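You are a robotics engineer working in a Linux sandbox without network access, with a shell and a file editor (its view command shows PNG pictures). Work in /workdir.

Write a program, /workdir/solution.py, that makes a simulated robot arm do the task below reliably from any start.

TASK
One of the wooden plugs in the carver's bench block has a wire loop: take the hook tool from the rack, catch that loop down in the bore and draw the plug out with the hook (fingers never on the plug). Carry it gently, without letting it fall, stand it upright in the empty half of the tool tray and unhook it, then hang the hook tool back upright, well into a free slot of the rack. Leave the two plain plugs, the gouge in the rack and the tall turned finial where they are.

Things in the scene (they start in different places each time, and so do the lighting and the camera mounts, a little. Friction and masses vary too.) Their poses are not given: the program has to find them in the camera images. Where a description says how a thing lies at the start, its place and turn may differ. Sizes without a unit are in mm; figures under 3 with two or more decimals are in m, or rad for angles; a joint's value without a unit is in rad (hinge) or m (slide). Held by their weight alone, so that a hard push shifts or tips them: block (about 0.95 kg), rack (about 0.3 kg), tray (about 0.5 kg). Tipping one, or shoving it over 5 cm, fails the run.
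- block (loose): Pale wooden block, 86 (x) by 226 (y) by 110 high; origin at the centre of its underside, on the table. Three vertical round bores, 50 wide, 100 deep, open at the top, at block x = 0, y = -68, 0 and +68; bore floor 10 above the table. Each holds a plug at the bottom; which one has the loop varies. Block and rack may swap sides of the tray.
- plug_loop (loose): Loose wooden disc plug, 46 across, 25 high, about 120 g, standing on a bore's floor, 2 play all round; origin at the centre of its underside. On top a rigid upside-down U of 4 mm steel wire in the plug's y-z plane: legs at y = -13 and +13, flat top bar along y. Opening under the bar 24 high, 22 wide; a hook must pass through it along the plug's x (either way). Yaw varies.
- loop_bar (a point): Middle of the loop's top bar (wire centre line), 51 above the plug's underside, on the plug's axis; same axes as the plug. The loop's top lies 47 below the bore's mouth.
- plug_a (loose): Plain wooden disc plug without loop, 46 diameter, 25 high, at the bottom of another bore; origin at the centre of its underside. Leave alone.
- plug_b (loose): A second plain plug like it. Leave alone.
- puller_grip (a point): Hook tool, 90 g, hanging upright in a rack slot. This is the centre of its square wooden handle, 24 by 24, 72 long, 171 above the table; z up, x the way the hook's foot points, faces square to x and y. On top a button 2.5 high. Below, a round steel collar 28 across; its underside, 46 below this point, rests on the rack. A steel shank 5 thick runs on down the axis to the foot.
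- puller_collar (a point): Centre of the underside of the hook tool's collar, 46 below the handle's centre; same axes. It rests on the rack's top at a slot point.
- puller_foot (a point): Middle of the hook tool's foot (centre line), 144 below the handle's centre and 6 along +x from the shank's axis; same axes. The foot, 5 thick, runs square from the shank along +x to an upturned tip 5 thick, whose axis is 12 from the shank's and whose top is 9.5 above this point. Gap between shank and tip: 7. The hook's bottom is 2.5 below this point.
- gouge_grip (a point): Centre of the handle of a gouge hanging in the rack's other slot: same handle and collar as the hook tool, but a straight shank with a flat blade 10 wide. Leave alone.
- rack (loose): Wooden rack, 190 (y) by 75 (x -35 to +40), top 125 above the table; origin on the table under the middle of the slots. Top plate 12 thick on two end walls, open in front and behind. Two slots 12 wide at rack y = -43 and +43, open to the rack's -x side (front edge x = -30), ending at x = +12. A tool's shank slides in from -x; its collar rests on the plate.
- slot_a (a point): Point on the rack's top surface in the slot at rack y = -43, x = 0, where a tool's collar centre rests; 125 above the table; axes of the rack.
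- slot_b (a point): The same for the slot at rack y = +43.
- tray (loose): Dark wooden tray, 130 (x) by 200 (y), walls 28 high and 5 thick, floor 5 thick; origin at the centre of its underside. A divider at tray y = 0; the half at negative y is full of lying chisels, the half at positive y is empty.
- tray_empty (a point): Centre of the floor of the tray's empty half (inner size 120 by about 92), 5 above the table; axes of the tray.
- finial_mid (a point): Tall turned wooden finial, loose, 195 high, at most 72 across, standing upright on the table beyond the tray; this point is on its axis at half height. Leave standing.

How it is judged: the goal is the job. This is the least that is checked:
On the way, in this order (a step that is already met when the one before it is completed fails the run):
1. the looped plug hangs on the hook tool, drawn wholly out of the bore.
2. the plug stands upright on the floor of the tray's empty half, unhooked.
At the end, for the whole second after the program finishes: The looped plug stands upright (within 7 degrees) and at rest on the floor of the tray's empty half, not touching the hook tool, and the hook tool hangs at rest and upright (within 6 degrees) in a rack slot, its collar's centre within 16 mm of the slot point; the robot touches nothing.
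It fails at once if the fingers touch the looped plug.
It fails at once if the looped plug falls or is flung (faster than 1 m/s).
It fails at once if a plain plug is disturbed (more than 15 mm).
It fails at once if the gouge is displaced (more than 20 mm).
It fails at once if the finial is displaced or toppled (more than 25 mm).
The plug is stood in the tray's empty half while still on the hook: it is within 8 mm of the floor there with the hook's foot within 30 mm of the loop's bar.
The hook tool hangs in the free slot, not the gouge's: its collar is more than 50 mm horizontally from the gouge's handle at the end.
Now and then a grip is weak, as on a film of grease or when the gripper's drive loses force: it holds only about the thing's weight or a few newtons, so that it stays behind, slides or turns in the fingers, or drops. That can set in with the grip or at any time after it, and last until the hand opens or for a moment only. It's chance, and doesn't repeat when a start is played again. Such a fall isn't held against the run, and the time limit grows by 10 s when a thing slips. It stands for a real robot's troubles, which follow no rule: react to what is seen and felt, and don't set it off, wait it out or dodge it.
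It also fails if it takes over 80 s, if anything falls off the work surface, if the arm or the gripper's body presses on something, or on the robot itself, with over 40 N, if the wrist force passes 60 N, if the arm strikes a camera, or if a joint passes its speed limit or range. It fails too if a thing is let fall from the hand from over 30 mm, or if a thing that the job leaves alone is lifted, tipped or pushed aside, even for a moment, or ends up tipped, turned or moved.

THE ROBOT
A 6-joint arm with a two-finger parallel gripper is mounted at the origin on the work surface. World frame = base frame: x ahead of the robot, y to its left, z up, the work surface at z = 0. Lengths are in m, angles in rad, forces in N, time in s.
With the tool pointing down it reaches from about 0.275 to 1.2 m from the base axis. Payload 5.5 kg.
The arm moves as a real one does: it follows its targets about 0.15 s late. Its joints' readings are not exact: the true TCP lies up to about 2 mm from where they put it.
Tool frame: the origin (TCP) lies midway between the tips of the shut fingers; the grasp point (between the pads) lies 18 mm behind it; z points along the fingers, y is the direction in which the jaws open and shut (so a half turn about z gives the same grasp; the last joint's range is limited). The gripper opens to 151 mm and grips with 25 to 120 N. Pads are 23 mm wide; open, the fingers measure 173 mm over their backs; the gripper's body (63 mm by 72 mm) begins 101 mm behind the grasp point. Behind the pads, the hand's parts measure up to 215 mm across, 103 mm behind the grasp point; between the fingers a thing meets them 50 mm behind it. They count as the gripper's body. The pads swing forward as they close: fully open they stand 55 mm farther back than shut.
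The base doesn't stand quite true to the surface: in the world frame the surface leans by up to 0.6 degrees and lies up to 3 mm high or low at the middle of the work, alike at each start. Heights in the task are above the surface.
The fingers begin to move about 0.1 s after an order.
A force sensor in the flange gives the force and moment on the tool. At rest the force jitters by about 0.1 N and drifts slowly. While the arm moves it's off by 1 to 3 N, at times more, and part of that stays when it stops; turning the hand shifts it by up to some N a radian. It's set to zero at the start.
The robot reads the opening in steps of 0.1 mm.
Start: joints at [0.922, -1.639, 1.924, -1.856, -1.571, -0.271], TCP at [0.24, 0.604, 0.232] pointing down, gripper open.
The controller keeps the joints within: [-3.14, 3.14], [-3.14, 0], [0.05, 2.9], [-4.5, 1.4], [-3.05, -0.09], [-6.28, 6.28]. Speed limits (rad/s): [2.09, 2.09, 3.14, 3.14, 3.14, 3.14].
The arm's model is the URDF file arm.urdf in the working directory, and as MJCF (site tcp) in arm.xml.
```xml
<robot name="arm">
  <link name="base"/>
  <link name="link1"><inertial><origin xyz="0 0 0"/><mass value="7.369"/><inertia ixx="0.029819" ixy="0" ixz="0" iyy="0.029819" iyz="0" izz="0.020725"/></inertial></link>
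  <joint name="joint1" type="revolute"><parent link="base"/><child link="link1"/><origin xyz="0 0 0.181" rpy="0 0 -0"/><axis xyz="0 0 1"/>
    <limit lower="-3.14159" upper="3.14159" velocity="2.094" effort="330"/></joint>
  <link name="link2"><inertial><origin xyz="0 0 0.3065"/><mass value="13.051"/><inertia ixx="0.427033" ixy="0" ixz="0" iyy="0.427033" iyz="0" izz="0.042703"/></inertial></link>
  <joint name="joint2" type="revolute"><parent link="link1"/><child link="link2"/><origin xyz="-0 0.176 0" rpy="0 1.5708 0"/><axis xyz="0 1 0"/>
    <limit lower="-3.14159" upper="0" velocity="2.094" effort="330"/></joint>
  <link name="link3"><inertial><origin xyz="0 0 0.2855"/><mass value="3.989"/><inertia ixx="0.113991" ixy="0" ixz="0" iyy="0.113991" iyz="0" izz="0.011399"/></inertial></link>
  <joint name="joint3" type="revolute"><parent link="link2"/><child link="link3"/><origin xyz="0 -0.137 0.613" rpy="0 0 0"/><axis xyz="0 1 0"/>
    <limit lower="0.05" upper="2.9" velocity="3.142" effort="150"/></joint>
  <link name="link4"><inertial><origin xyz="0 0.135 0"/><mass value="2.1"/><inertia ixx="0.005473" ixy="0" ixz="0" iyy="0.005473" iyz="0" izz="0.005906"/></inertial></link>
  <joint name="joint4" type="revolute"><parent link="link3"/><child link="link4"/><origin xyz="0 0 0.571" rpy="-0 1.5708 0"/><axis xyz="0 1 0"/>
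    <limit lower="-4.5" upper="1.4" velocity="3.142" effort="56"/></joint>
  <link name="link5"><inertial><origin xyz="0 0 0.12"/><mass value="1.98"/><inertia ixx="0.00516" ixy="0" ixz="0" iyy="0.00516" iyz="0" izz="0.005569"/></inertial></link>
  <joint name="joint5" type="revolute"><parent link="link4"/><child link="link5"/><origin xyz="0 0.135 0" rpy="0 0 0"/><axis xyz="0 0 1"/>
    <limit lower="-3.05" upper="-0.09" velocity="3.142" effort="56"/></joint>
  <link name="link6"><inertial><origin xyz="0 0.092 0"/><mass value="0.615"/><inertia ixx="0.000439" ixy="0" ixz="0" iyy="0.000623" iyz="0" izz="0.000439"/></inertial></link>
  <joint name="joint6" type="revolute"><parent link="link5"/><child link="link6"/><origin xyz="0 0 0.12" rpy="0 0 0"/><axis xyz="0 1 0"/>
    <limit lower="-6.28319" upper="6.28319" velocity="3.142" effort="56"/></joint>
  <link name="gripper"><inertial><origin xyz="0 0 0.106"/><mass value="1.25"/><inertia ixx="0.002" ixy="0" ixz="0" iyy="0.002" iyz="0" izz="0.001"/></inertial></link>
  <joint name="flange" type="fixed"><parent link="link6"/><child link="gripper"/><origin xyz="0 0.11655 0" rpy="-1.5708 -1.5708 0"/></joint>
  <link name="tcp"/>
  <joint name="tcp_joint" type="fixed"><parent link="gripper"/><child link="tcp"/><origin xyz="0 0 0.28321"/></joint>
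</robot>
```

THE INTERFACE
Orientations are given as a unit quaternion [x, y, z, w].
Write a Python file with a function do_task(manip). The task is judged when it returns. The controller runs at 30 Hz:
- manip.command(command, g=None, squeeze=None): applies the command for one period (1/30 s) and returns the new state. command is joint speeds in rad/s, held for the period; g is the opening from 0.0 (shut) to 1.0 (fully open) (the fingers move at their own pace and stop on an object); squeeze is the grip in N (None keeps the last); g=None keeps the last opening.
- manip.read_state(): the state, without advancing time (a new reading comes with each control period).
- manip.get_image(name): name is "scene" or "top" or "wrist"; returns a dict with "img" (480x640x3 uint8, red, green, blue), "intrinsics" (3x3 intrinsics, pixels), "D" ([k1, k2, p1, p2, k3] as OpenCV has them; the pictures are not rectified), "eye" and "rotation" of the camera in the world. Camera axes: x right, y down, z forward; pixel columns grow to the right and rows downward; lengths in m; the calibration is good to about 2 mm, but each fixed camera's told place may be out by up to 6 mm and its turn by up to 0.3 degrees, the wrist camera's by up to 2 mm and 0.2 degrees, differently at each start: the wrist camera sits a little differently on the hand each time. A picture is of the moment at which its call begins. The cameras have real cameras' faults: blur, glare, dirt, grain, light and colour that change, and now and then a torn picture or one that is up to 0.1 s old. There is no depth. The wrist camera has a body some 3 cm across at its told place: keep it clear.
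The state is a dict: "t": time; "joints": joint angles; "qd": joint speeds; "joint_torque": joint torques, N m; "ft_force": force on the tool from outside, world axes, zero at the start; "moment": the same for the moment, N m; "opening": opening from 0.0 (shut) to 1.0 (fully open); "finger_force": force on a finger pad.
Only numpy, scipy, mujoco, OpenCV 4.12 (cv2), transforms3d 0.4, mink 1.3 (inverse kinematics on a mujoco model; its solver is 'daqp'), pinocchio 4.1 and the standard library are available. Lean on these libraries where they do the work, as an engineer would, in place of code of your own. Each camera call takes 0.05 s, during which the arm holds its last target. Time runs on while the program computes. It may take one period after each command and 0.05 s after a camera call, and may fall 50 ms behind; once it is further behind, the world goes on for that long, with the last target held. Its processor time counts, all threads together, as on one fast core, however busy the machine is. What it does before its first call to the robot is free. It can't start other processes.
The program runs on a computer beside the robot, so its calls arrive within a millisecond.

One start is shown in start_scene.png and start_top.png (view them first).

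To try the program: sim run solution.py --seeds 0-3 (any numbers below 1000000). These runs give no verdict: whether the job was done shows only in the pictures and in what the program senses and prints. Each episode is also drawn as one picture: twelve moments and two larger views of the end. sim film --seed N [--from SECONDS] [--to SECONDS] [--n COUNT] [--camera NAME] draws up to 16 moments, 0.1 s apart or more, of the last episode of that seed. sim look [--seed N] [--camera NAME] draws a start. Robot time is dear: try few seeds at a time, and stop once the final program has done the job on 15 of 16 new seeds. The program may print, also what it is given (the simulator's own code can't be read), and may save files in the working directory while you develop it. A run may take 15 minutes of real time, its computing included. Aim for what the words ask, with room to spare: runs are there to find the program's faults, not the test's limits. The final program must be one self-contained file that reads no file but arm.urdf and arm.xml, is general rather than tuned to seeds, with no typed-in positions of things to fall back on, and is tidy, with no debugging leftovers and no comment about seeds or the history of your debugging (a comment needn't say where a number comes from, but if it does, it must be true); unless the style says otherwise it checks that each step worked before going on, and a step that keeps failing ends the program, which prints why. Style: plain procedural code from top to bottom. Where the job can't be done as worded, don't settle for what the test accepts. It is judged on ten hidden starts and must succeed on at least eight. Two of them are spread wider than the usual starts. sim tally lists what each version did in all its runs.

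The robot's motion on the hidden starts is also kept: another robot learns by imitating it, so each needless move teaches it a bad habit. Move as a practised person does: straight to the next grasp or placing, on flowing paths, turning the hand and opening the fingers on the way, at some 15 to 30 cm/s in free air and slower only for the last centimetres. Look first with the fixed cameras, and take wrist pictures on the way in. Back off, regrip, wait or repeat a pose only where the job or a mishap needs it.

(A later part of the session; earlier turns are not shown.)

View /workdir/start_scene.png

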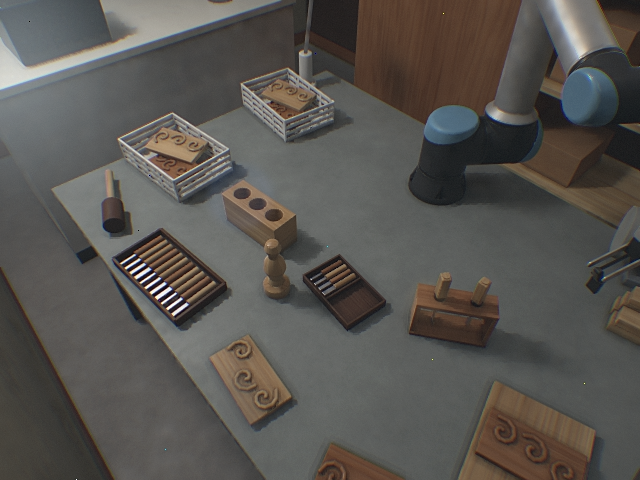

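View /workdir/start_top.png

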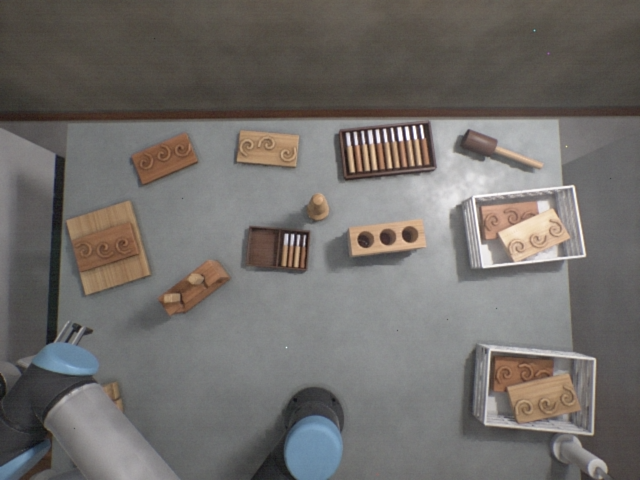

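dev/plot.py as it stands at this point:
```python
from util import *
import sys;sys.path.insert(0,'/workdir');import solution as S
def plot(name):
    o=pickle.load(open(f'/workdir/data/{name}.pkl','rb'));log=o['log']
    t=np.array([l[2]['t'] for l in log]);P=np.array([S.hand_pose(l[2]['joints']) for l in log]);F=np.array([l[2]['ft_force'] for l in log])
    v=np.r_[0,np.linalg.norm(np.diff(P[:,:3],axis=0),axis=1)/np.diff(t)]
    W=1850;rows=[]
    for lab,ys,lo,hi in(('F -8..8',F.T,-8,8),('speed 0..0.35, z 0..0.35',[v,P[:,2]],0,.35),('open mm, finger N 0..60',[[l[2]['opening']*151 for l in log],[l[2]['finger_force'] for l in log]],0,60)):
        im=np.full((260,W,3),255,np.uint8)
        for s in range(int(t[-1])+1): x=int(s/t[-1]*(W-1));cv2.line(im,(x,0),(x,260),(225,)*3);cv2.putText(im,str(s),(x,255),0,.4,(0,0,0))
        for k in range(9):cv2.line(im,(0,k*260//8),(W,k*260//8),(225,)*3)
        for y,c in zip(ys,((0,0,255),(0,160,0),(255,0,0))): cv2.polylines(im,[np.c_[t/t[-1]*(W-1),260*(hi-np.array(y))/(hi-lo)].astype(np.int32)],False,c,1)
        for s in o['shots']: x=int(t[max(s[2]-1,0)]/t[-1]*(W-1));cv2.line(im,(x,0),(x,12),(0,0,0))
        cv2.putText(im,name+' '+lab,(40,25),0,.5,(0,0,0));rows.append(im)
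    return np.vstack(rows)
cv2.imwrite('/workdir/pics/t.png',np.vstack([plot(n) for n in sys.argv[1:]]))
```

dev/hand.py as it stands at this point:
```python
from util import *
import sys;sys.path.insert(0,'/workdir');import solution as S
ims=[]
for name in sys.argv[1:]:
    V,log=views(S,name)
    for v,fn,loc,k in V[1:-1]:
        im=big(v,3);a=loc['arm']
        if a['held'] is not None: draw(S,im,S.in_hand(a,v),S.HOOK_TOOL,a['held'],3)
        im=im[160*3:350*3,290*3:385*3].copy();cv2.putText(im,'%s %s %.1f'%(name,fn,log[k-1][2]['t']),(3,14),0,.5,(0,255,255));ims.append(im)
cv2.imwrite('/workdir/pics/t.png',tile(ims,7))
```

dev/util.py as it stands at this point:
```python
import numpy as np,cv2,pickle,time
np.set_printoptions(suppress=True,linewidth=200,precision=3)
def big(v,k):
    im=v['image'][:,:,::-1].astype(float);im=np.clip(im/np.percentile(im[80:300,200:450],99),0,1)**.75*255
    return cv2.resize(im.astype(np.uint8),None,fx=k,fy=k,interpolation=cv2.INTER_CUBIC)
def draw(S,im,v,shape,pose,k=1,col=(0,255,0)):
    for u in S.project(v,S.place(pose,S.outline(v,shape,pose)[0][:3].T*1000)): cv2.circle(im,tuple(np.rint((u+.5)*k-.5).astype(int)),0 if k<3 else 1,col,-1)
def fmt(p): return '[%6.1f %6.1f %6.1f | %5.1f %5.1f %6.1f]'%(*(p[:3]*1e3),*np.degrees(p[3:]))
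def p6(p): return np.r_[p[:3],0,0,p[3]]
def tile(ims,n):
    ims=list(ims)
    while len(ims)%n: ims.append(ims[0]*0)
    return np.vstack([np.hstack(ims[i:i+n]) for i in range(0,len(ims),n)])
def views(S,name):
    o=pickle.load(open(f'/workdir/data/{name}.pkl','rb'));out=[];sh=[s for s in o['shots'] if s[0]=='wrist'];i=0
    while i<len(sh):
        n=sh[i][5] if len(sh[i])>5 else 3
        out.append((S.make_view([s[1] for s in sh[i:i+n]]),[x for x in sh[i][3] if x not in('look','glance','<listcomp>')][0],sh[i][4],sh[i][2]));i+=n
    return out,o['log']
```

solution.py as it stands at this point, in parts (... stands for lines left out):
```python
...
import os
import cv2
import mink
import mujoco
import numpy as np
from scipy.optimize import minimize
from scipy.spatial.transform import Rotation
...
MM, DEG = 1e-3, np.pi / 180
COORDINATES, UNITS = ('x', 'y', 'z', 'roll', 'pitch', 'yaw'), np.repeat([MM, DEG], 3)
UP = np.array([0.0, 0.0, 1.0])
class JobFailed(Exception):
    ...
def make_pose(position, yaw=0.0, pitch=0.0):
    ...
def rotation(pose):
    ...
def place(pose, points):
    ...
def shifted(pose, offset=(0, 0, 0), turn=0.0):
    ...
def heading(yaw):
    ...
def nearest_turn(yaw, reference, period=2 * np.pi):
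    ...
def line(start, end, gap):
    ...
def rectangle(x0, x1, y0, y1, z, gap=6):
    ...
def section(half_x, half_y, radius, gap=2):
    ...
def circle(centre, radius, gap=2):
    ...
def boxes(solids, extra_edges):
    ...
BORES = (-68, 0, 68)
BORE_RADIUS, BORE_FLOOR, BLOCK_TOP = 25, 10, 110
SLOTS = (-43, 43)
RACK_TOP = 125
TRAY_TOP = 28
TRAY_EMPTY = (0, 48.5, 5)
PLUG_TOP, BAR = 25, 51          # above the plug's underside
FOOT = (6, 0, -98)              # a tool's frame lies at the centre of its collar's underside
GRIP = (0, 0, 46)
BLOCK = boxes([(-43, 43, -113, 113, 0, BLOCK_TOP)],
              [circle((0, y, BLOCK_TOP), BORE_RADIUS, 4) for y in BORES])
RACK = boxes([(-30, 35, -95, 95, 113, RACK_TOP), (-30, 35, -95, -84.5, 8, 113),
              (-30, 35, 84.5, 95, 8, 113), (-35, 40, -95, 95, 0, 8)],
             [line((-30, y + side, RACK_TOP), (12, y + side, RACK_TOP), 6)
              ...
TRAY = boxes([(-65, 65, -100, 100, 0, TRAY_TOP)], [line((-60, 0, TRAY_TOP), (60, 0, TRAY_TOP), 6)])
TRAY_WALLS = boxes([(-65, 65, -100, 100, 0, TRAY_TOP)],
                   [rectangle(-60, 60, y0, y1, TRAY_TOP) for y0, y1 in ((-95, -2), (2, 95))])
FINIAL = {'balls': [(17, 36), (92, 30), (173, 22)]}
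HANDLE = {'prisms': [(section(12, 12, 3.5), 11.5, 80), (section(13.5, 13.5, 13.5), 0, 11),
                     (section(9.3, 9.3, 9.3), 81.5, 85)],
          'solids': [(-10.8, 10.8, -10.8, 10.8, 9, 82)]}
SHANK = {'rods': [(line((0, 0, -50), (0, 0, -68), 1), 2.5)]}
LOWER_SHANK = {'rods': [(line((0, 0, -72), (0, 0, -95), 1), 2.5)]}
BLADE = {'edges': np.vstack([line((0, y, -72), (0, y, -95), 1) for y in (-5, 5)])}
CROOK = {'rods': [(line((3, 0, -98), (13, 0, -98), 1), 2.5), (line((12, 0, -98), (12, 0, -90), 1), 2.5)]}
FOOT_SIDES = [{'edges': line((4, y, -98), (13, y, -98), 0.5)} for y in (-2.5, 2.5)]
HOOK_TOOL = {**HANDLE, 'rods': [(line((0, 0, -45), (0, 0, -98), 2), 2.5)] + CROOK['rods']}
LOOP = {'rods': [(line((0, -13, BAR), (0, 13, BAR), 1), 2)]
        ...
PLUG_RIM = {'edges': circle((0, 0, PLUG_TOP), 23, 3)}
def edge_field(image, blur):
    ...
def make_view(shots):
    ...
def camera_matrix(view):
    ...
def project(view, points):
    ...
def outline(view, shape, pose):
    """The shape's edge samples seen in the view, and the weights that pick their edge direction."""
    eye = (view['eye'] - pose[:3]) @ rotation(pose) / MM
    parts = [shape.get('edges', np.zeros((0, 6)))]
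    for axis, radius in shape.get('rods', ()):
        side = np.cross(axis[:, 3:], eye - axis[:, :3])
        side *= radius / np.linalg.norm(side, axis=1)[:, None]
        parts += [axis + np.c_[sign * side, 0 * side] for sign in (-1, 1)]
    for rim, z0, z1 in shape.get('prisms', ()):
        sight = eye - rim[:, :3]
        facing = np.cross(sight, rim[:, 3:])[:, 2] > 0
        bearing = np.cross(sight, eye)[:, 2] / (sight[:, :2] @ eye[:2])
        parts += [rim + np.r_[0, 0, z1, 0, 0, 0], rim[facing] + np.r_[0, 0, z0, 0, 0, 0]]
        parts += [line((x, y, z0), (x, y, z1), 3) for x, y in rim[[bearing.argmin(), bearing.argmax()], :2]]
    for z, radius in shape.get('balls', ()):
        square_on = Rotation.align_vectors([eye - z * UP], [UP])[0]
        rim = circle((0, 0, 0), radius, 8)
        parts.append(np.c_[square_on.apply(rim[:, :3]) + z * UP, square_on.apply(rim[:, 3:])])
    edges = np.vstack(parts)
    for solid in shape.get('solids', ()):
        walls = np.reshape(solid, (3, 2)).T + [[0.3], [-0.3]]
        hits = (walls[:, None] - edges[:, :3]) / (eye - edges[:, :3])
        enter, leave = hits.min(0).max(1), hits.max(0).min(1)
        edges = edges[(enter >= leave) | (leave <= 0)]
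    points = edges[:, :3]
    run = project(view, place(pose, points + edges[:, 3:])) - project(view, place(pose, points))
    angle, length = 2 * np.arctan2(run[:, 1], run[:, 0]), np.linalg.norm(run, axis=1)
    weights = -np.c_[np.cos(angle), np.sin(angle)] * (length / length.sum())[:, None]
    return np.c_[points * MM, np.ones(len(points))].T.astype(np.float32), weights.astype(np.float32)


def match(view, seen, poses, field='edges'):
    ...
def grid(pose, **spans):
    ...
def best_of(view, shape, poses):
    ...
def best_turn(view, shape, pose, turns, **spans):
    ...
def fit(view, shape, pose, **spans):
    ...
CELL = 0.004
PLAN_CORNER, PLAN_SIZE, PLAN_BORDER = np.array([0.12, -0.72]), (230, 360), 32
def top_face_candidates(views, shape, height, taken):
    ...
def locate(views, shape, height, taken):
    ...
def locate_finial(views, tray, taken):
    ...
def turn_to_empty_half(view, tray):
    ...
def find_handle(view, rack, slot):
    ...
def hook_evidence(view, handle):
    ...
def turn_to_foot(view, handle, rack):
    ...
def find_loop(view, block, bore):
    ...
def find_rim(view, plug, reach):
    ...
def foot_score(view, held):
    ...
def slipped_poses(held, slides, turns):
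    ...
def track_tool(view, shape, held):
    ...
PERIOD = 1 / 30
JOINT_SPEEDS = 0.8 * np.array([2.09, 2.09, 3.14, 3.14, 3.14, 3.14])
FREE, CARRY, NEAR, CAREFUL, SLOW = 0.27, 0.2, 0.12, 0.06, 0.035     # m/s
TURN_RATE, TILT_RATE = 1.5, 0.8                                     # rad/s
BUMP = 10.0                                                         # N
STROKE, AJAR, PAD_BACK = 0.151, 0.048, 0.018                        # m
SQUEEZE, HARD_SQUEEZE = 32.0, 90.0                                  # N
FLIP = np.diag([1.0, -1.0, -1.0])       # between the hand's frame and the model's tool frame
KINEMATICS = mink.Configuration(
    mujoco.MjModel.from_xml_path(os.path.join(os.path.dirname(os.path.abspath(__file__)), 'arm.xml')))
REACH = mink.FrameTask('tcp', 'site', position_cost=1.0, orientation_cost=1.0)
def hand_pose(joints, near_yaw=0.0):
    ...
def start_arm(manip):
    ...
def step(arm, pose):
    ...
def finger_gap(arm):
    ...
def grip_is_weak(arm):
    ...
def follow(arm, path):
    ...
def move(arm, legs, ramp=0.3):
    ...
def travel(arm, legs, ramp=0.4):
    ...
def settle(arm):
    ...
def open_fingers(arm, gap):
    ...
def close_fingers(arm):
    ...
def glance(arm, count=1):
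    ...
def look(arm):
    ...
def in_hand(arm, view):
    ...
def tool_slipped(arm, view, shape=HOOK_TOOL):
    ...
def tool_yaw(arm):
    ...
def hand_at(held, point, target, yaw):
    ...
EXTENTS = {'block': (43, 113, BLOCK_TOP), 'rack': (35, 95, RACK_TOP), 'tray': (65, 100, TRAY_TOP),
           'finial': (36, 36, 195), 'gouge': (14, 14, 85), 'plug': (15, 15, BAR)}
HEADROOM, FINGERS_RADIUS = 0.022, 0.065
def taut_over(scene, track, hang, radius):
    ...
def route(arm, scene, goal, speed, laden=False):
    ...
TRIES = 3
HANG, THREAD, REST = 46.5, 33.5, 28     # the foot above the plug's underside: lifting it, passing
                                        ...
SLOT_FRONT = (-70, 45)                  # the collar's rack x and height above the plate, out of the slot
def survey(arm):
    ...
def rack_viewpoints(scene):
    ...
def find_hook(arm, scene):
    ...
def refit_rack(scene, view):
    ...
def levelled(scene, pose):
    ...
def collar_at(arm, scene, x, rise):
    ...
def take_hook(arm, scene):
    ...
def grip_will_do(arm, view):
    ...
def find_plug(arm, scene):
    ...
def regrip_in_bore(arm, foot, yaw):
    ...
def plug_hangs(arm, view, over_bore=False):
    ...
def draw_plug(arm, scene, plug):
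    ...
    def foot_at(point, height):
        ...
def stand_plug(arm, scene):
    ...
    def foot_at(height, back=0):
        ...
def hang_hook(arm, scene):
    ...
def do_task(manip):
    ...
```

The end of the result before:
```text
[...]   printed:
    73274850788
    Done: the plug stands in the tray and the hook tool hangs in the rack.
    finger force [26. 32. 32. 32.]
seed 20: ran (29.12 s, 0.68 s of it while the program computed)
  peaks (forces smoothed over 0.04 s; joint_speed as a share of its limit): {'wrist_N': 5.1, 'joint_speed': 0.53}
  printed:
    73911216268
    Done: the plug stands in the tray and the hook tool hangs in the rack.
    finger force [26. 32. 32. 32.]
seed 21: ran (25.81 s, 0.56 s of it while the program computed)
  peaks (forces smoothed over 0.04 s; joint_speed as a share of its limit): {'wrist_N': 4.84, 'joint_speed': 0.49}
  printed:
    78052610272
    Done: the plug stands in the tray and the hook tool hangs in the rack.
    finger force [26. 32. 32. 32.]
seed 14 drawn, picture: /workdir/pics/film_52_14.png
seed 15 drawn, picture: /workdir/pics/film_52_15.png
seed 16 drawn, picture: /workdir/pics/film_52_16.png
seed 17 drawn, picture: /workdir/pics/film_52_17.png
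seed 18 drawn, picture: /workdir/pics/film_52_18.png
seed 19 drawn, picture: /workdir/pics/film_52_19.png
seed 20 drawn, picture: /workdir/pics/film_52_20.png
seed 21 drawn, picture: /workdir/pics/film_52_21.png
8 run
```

```bash
cd /workdir; grep survey: data/log_c.txt | sed -n '4,5p'; python3 dev/plot.py c17 c18; cp pics/t.png pics/t2.png; python3 dev/hand.py c17 c18
```

View /workdir/pics/t.png

View /workdir/pics/t2.png

```text
    survey:locate=0.88 survey:locate=0.82 survey:locate=0.66 survey:locate=0.53 find_hook:fit=0.70 find_hook:find_h=0.78 find_hook:find_h=0.79 find_hook:hook_e=0.71 find_hook:hook_e=-0.47 take_hook:fit=0.64 refit_rac:fit=0.40 tool_slip:track_=0.63 tool_slip:track_=0.66 <genexpr>:foot_s=0.46 <genexpr>:foot_s=-0.01 find_plug:fit=0.79 find_plug:find_l=0.16 find_plug:find_l=0.93 find_plug:find_l=0.19 draw_plug:fit=0.63 draw_plug:find_l=0.84 tool_slip:track_=0.64 tool_slip:track_=0.54 tool_slip:track_=0.56 plug_hang:find_r=0.61 plug_hang:best_t=0.58 tool_slip:track_=0.59 plug_hang:find_r=0.69 stand_plu:fit=0.56 stand_plu:find_r=0.77 refit_rac:fit=0.55 tool_slip:track_=0.64 hang_hook:fit=0.64 hang_hook:find_h=0.62
    survey:locate=0.86 survey:locate=0.75 survey:locate=0.63 survey:locate=0.54 find_hook:fit=0.58 find_hook:find_h=0.70 find_hook:find_h=0.77 find_hook:hook_e=-0.64 find_hook:hook_e=0.92 take_hook:fit=0.56 refit_rac:fit=0.53 tool_slip:track_=0.59 tool_slip:track_=0.56 tool_slip:track_=0.58 take_hook:fit=0.52 refit_rac:fit=0.53 tool_slip:track_=0.52 tool_slip:track_=0.69 <genexpr>:foot_s=0.53 <genexpr>:foot_s=0.02 find_plug:fit=0.88 find_plug:find_l=0.07 find_plug:find_l=0.73 find_plug:find_l=0.05 draw_plug:fit=0.63 draw_plug:find_l=0.62 tool_slip:track_=0.66 tool_slip:track_=0.54 tool_slip:track_=0.58 plug_hang:find_r=0.64 plug_hang:best_t=0.77 tool_slip:track_=0.47 plug_hang:find_r=0.80 stand_plu:fit=0.80 stand_plu:find_r=0.78 refit_rac:fit=0.59 tool_slip:track_=0.62 hang_hook:fit=0.62 hang_hook:find_h=0.64
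```

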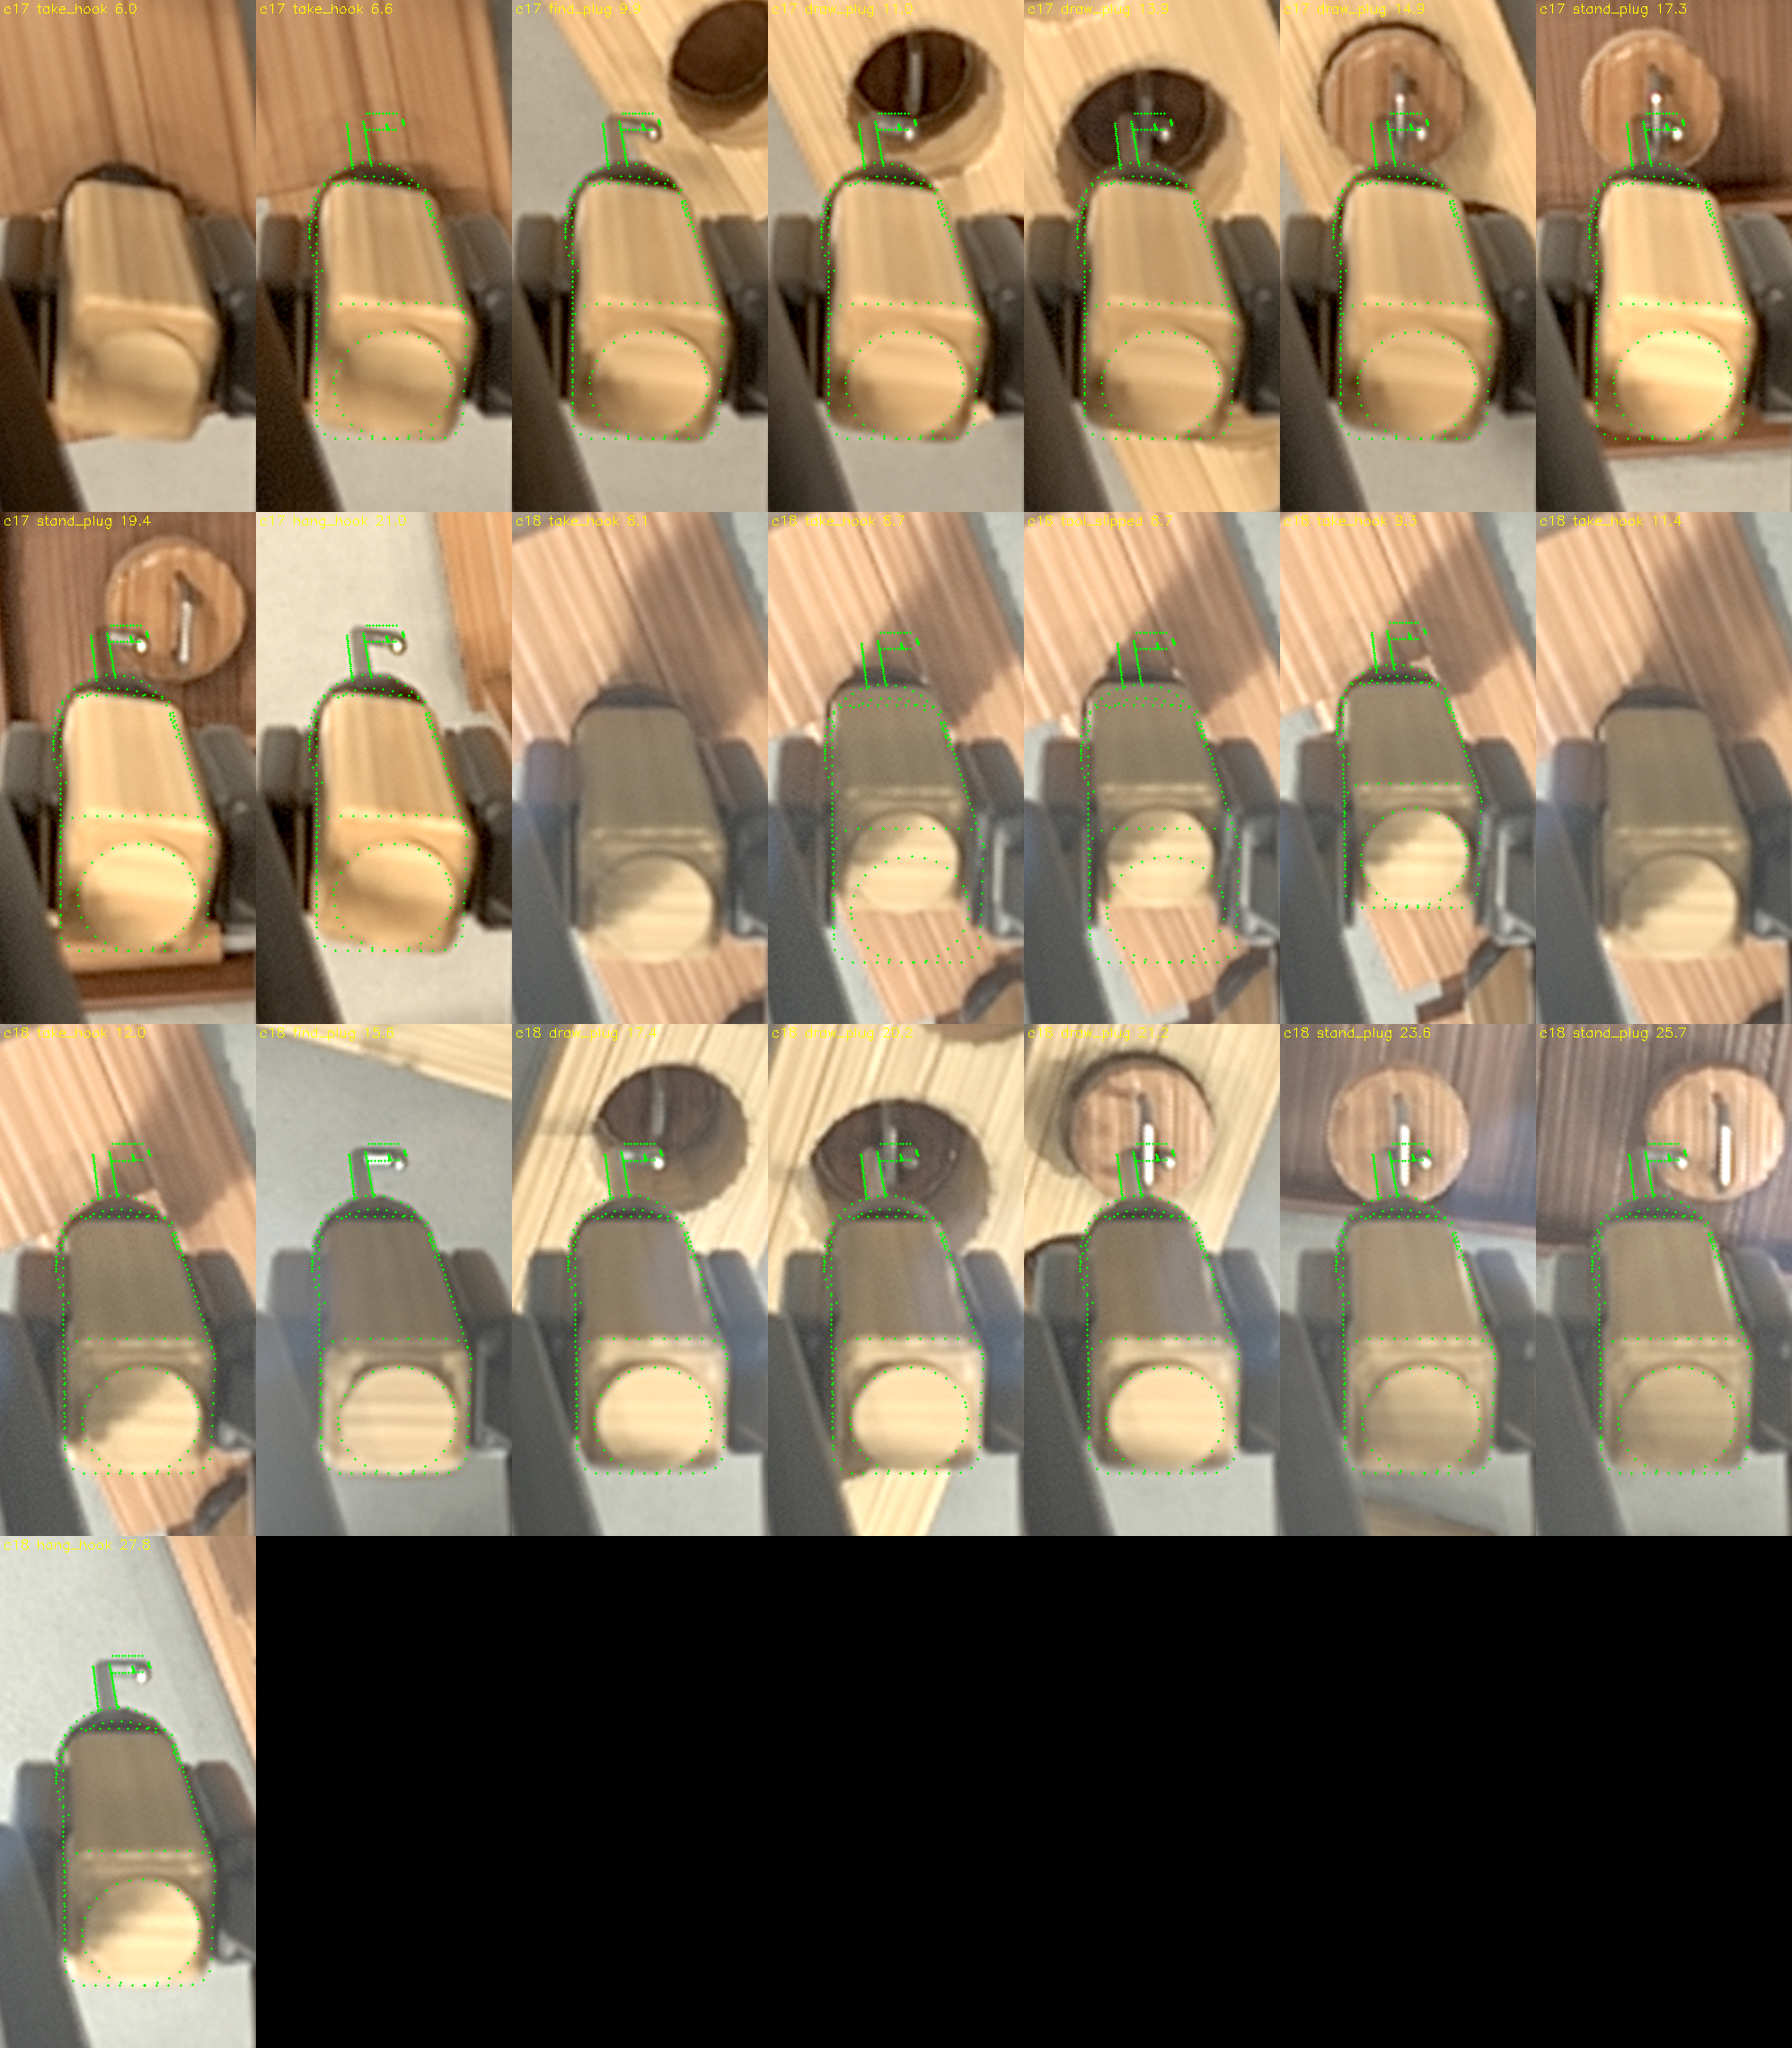

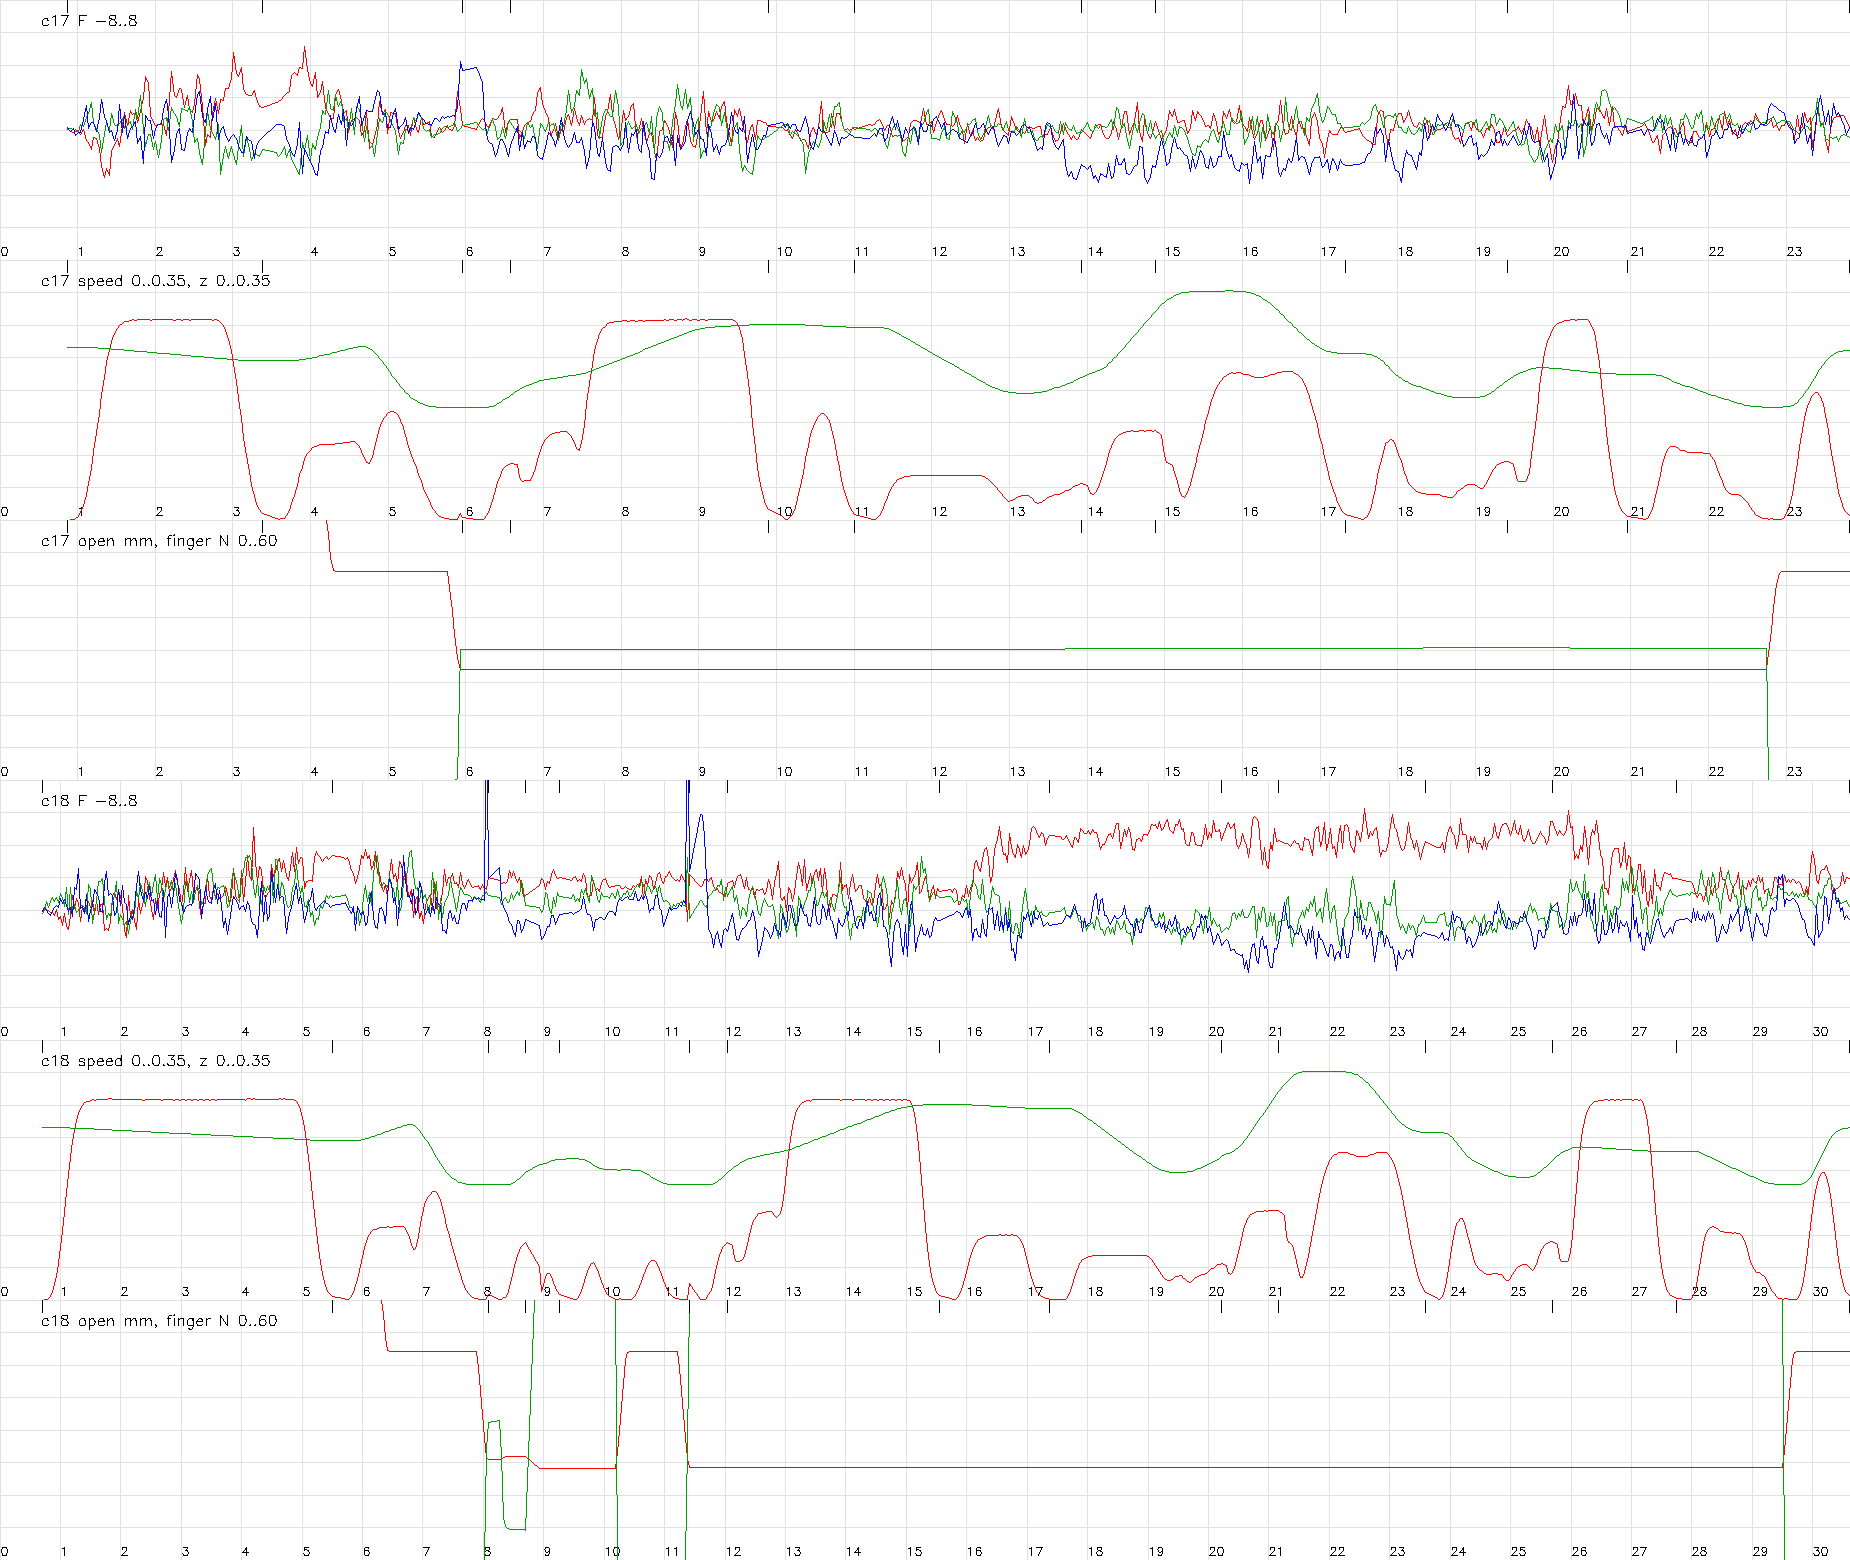

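```bash
cd /workdir; cat > dev/t8.py <<'E'
from util import *
import sys,glob;sys.path.insert(0,'/workdir');import solution as S
from solution import *
ims=[]
for name in ['b%d'%i for i in range(4,14)]+['c%d'%i for i in range(14,22)]:
    V,log=views(S,name);sc=V[1][2]['scene'];v=V[0][0]
    r=fit(v,RACK,V[0][2]['scene']['rack'],x=(18,2),y=(18,2),z=(0,3),yaw=(4,2))[0];h=find_handle(v,r,sc['slot'])[0]
    bearing=np.arctan2(*(v['eye']-h[:3])[1::-1]);cur=[]
    for t in range(-24,25,4):
        p=best_of(v,HANDLE,grid(shifted(h,turn=t*DEG),x=(2,.4),y=(2,.4)))[0];cur.append(match(v,outline(v,HANDLE,p),p,'sharp_edges')[0])
    hv=in_hand(V[1][2]['arm'],V[1][0]);held=V[2][2]['arm']['held']
    p,_=best_turn(hv,HANDLE,held,np.arange(-15,16,3),x=(3,.5),y=(2,.5));p,s2=fit(hv,HANDLE,p,x=(0,.5),y=(0,.5),yaw=(0,2))
    print(name,'yaw vs sight %5.1f vs rack %5.1f'%(np.degrees(nearest_turn(h[5]-bearing,0,np.pi/2)),np.degrees(h[5]-r[5])),(np.array(cur)/max(cur)*100).round().astype(int),'in hand %.1f gap %.1f'%(np.degrees(p-held)[5],V[2][2]['arm']['state']['opening']*151),p[:2]*1e3)
    if name in('c17','b5','b9'):
        im=big(v,6);draw(S,im,v,HANDLE,h,6);u=project(v,h[:3]).astype(int);ims.append(im[(u[1]-25)*6:(u[1]+115)*6,(u[0]-45)*6:(u[0]+45)*6])
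cv2.imwrite('pics/t.png',tile(ims,3))
E
python3 dev/t8.py
```

View /workdir/pics/t.png

```text
b4 yaw vs sight  15.1 vs rack   9.2 [ 79  73  73  77  88  96 100  99  97  92  88  84  82] in hand -1.6 gap 23.1 [ 0.398 -0.744]
b5 yaw vs sight  -9.1 vs rack   1.8 [ 66  71  74  85  90  97 100  95  92  88  94  94  88] in hand -0.6 gap 23.1 [-1.419 -1.348]
b6 yaw vs sight  12.8 vs rack   6.2 [ 89  82  78  83  84  96 100  97  88  81  74  70  69] in hand 2.1 gap 23.1 [-1.398 -1.431]
b7 yaw vs sight -31.0 vs rack -19.7 [ 91  92  94  95  97  98 100 100  98  95  87  81  75] in hand -1.0 gap 23.1 [ 1.385 -0.142]
b8 yaw vs sight  15.7 vs rack  25.6 [ 86  81  79  82  91  98 100 100  95  90  85  80  76] in hand -1.6 gap 23.1 [-0.656 -0.271]
b9 yaw vs sight -11.5 vs rack -14.6 [ 64  68  75  82  91  96 100  96  87  85  86  93  93] in hand 1.2 gap 23.1 [ 2.181 -1.363]
b10 yaw vs sight -10.2 vs rack -16.8 [ 65  69  74  81  90  96 100  94  88  82  86  89  89] in hand -0.1 gap 23.1 [-0.62   0.864]
b11 yaw vs sight  38.3 vs rack  31.9 [ 84  92  96  98  99 100 100  99  98  97  96  94  92] in hand -0.1 gap 23.1 [-0.904 -1.148]
b12 yaw vs sight  -2.9 vs rack   8.5 [ 61  66  70  79  90  97 100  98  94  88  80  73  68] in hand -0.3 gap 23.1 [-1.44  -0.729]
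b13 yaw vs sight -25.0 vs rack -14.6 [ 86  87  88  91  94  98 100  99  95  91  83  75  71] in hand -0.2 gap 23.5 [ 2.963 -1.738]
c14 yaw vs sight   1.6 vs rack  -1.1 [ 73  80  85  93  96  99 100  99  92  84  76  74  70] in hand 1.4 gap 23.1 [-2.317 -1.178]
c15 yaw vs sight  -7.4 vs rack -13.0 [ 71  75  82  88  93  98 100  98  94  91  89  86  80] in hand 1.0 gap 23.1 [-0.753  1.297]
c16 yaw vs sight  17.7 vs rack  29.5 [ 79  77  82  89  95  99 100  97  93  89  85  81  79] in hand -0.3 gap 23.1 [-1.662 -0.578]
c17 yaw vs sight -23.9 vs rack -11.8 [ 90  90  92  94  97  99 100  99  92  86  76  67  66] in hand -9.3 gap 25.5 [ 2.43  -0.208]
c18 yaw vs sight -18.9 vs rack -22.7 [ 71  73  77  82  89  95 100  98  93  84  76  70  75] in hand 0.7 gap 23.8 [ 0.094 -0.627]
c19 yaw vs sight -24.3 vs rack -27.9 [ 88  90  91  94  98 100 100  99  91  81  73  66  62] in hand 1.9 gap 23.1 [-0.002  0.163]
c20 yaw vs sight  -8.1 vs rack   0.2 [ 56  60  65  72  86  96 100  96  92  90  91  87  81] in hand -0.1 gap 23.1 [-2.05  -0.999]
c21 yaw vs sight -18.8 vs rack  -7.1 [ 77  79  83  87  93  97 100  97  97  92  87  86  86] in hand -1.4 gap 23.1 [ 3.06  -0.905]
```

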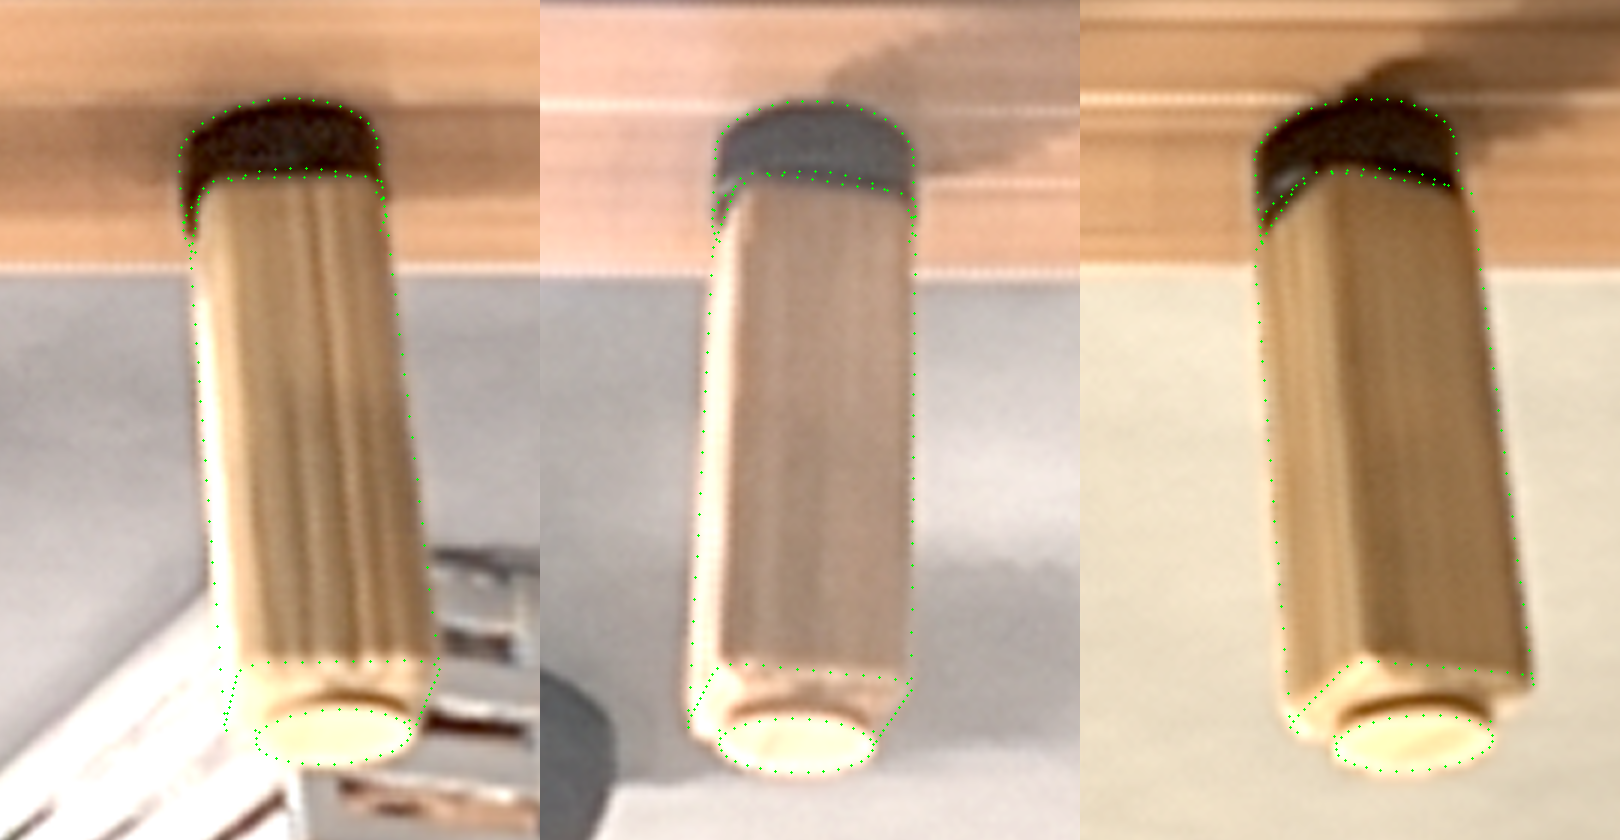

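```bash
cd /workdir; cat > dev/t9.py <<'E'
from util import *
import sys,glob;sys.path.insert(0,'/workdir');import solution as S
from solution import *
D=[]
for name in ['a0','a1','a3']+['b%d'%i for i in range(4,14)]+['c%d'%i for i in range(14,22)]:
    V,log=views(S,name);sc=V[1][2]['scene'];v=V[0][0]
    r=fit(v,RACK,V[0][2]['scene']['rack'],x=(18,2),y=(18,2),z=(0,3),yaw=(4,2))[0]
    g,s=find_handle(V[-1][0],V[-1][2]['scene']['rack'],-sc['slot']);u=project(V[-1][0],g[:3])
    if u[1]<200 and s>.45: D.append((name,v,r,-sc['slot'],g[5]))
    if name=='c17': D.append((name+'h',v,r,sc['slot'],sc['hook'][5]-9.3*DEG))
print([d[0] for d in D])
src=open('solution.py').read()
for gap in(3,8):
  ns={'__file__':'/workdir/solution.py'};exec(src.replace("line((x, y, z0), (x, y, z1), 3)","line((x, y, z0), (x, y, z1), %d)"%gap),ns)
  for rad,half,z0,z1 in((3.5,12,11.5,80),(4.5,12,11.5,80),(5.5,12,11.5,80),(4.5,12,12.5,80),(3.5,11.7,12,80),(4.5,11.8,12,79.5)):
    ns['HANDLE']['prisms'][0]=(section(half,half,rad),z0,z1)
    R=[ns['find_handle'](v,r,y) for _,v,r,y,t in D]
    e=np.degrees([nearest_turn(p[5]-d[4],0,np.pi/2) for (p,_),d in zip(R,D)])
    print(gap,rad,half,z0,z1,e.round(),'rms %.1f'%np.sqrt((e**2).mean()),'score %.3f'%np.mean([s for _,s in R]))
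E
python3 dev/t9.py
```

```text
['a0', 'a1', 'a3', 'b4', 'b6', 'b7', 'b11', 'b13', 'c17', 'c17h', 'c21']
3 3.5 12 11.5 80 [ 1. -6.  1. -2. -0. -2.  7. -6. -6.  9. -3.] rms 4.8 score 0.719
3 4.5 12 11.5 80 [ 2. -4.  3. -2.  0. -3.  5. -2.  2.  5. -6.] rms 3.4 score 0.723
3 5.5 12 11.5 80 [ 4. -4.  1. -4.  2. -6.  4. -1.  1.  6. -6.] rms 4.0 score 0.729
3 4.5 12 12.5 80 [ 1. -3.  3. -3.  0. -3.  6. -2.  1.  6. -1.] rms 3.2 score 0.733
3 3.5 11.7 12 80 [ 2. -3.  4. -3.  1. -2.  6. -3. -3.  6. -2.] rms 3.6 score 0.736
3 4.5 11.8 12 79.5 [ 4. -2.  0. -4.  2. -5.  4. -2.  1.  5. -6.] rms 3.7 score 0.743
8 3.5 12 11.5 80 [ 1. -5.  2. -1.  0. -1.  7. -2. -5.  8. -4.] rms 4.3 score 0.684
8 4.5 12 11.5 80 [ 3. -4.  3. -2.  2. -2.  3. -1. -1.  5. -6.] rms 3.2 score 0.689
8 5.5 12 11.5 80 [ 5. -1. -1. -3.  3. -2.  6. -1.  1.  3. -2.] rms 3.0 score 0.699
8 4.5 12 12.5 80 [ 2. -3.  4. -1.  1. -0.  2. -1.  3.  6. -2.] rms 2.8 score 0.700
8 3.5 11.7 12 80 [ 2. -3.  4. -3.  2. -1.  6. -2. -3.  6. -2.] rms 3.4 score 0.701
8 4.5 11.8 12 79.5 [ 2. -2. -2. -2.  2. -2.  4. -1.  1.  5. -6.] rms 3.2 score 0.711
```

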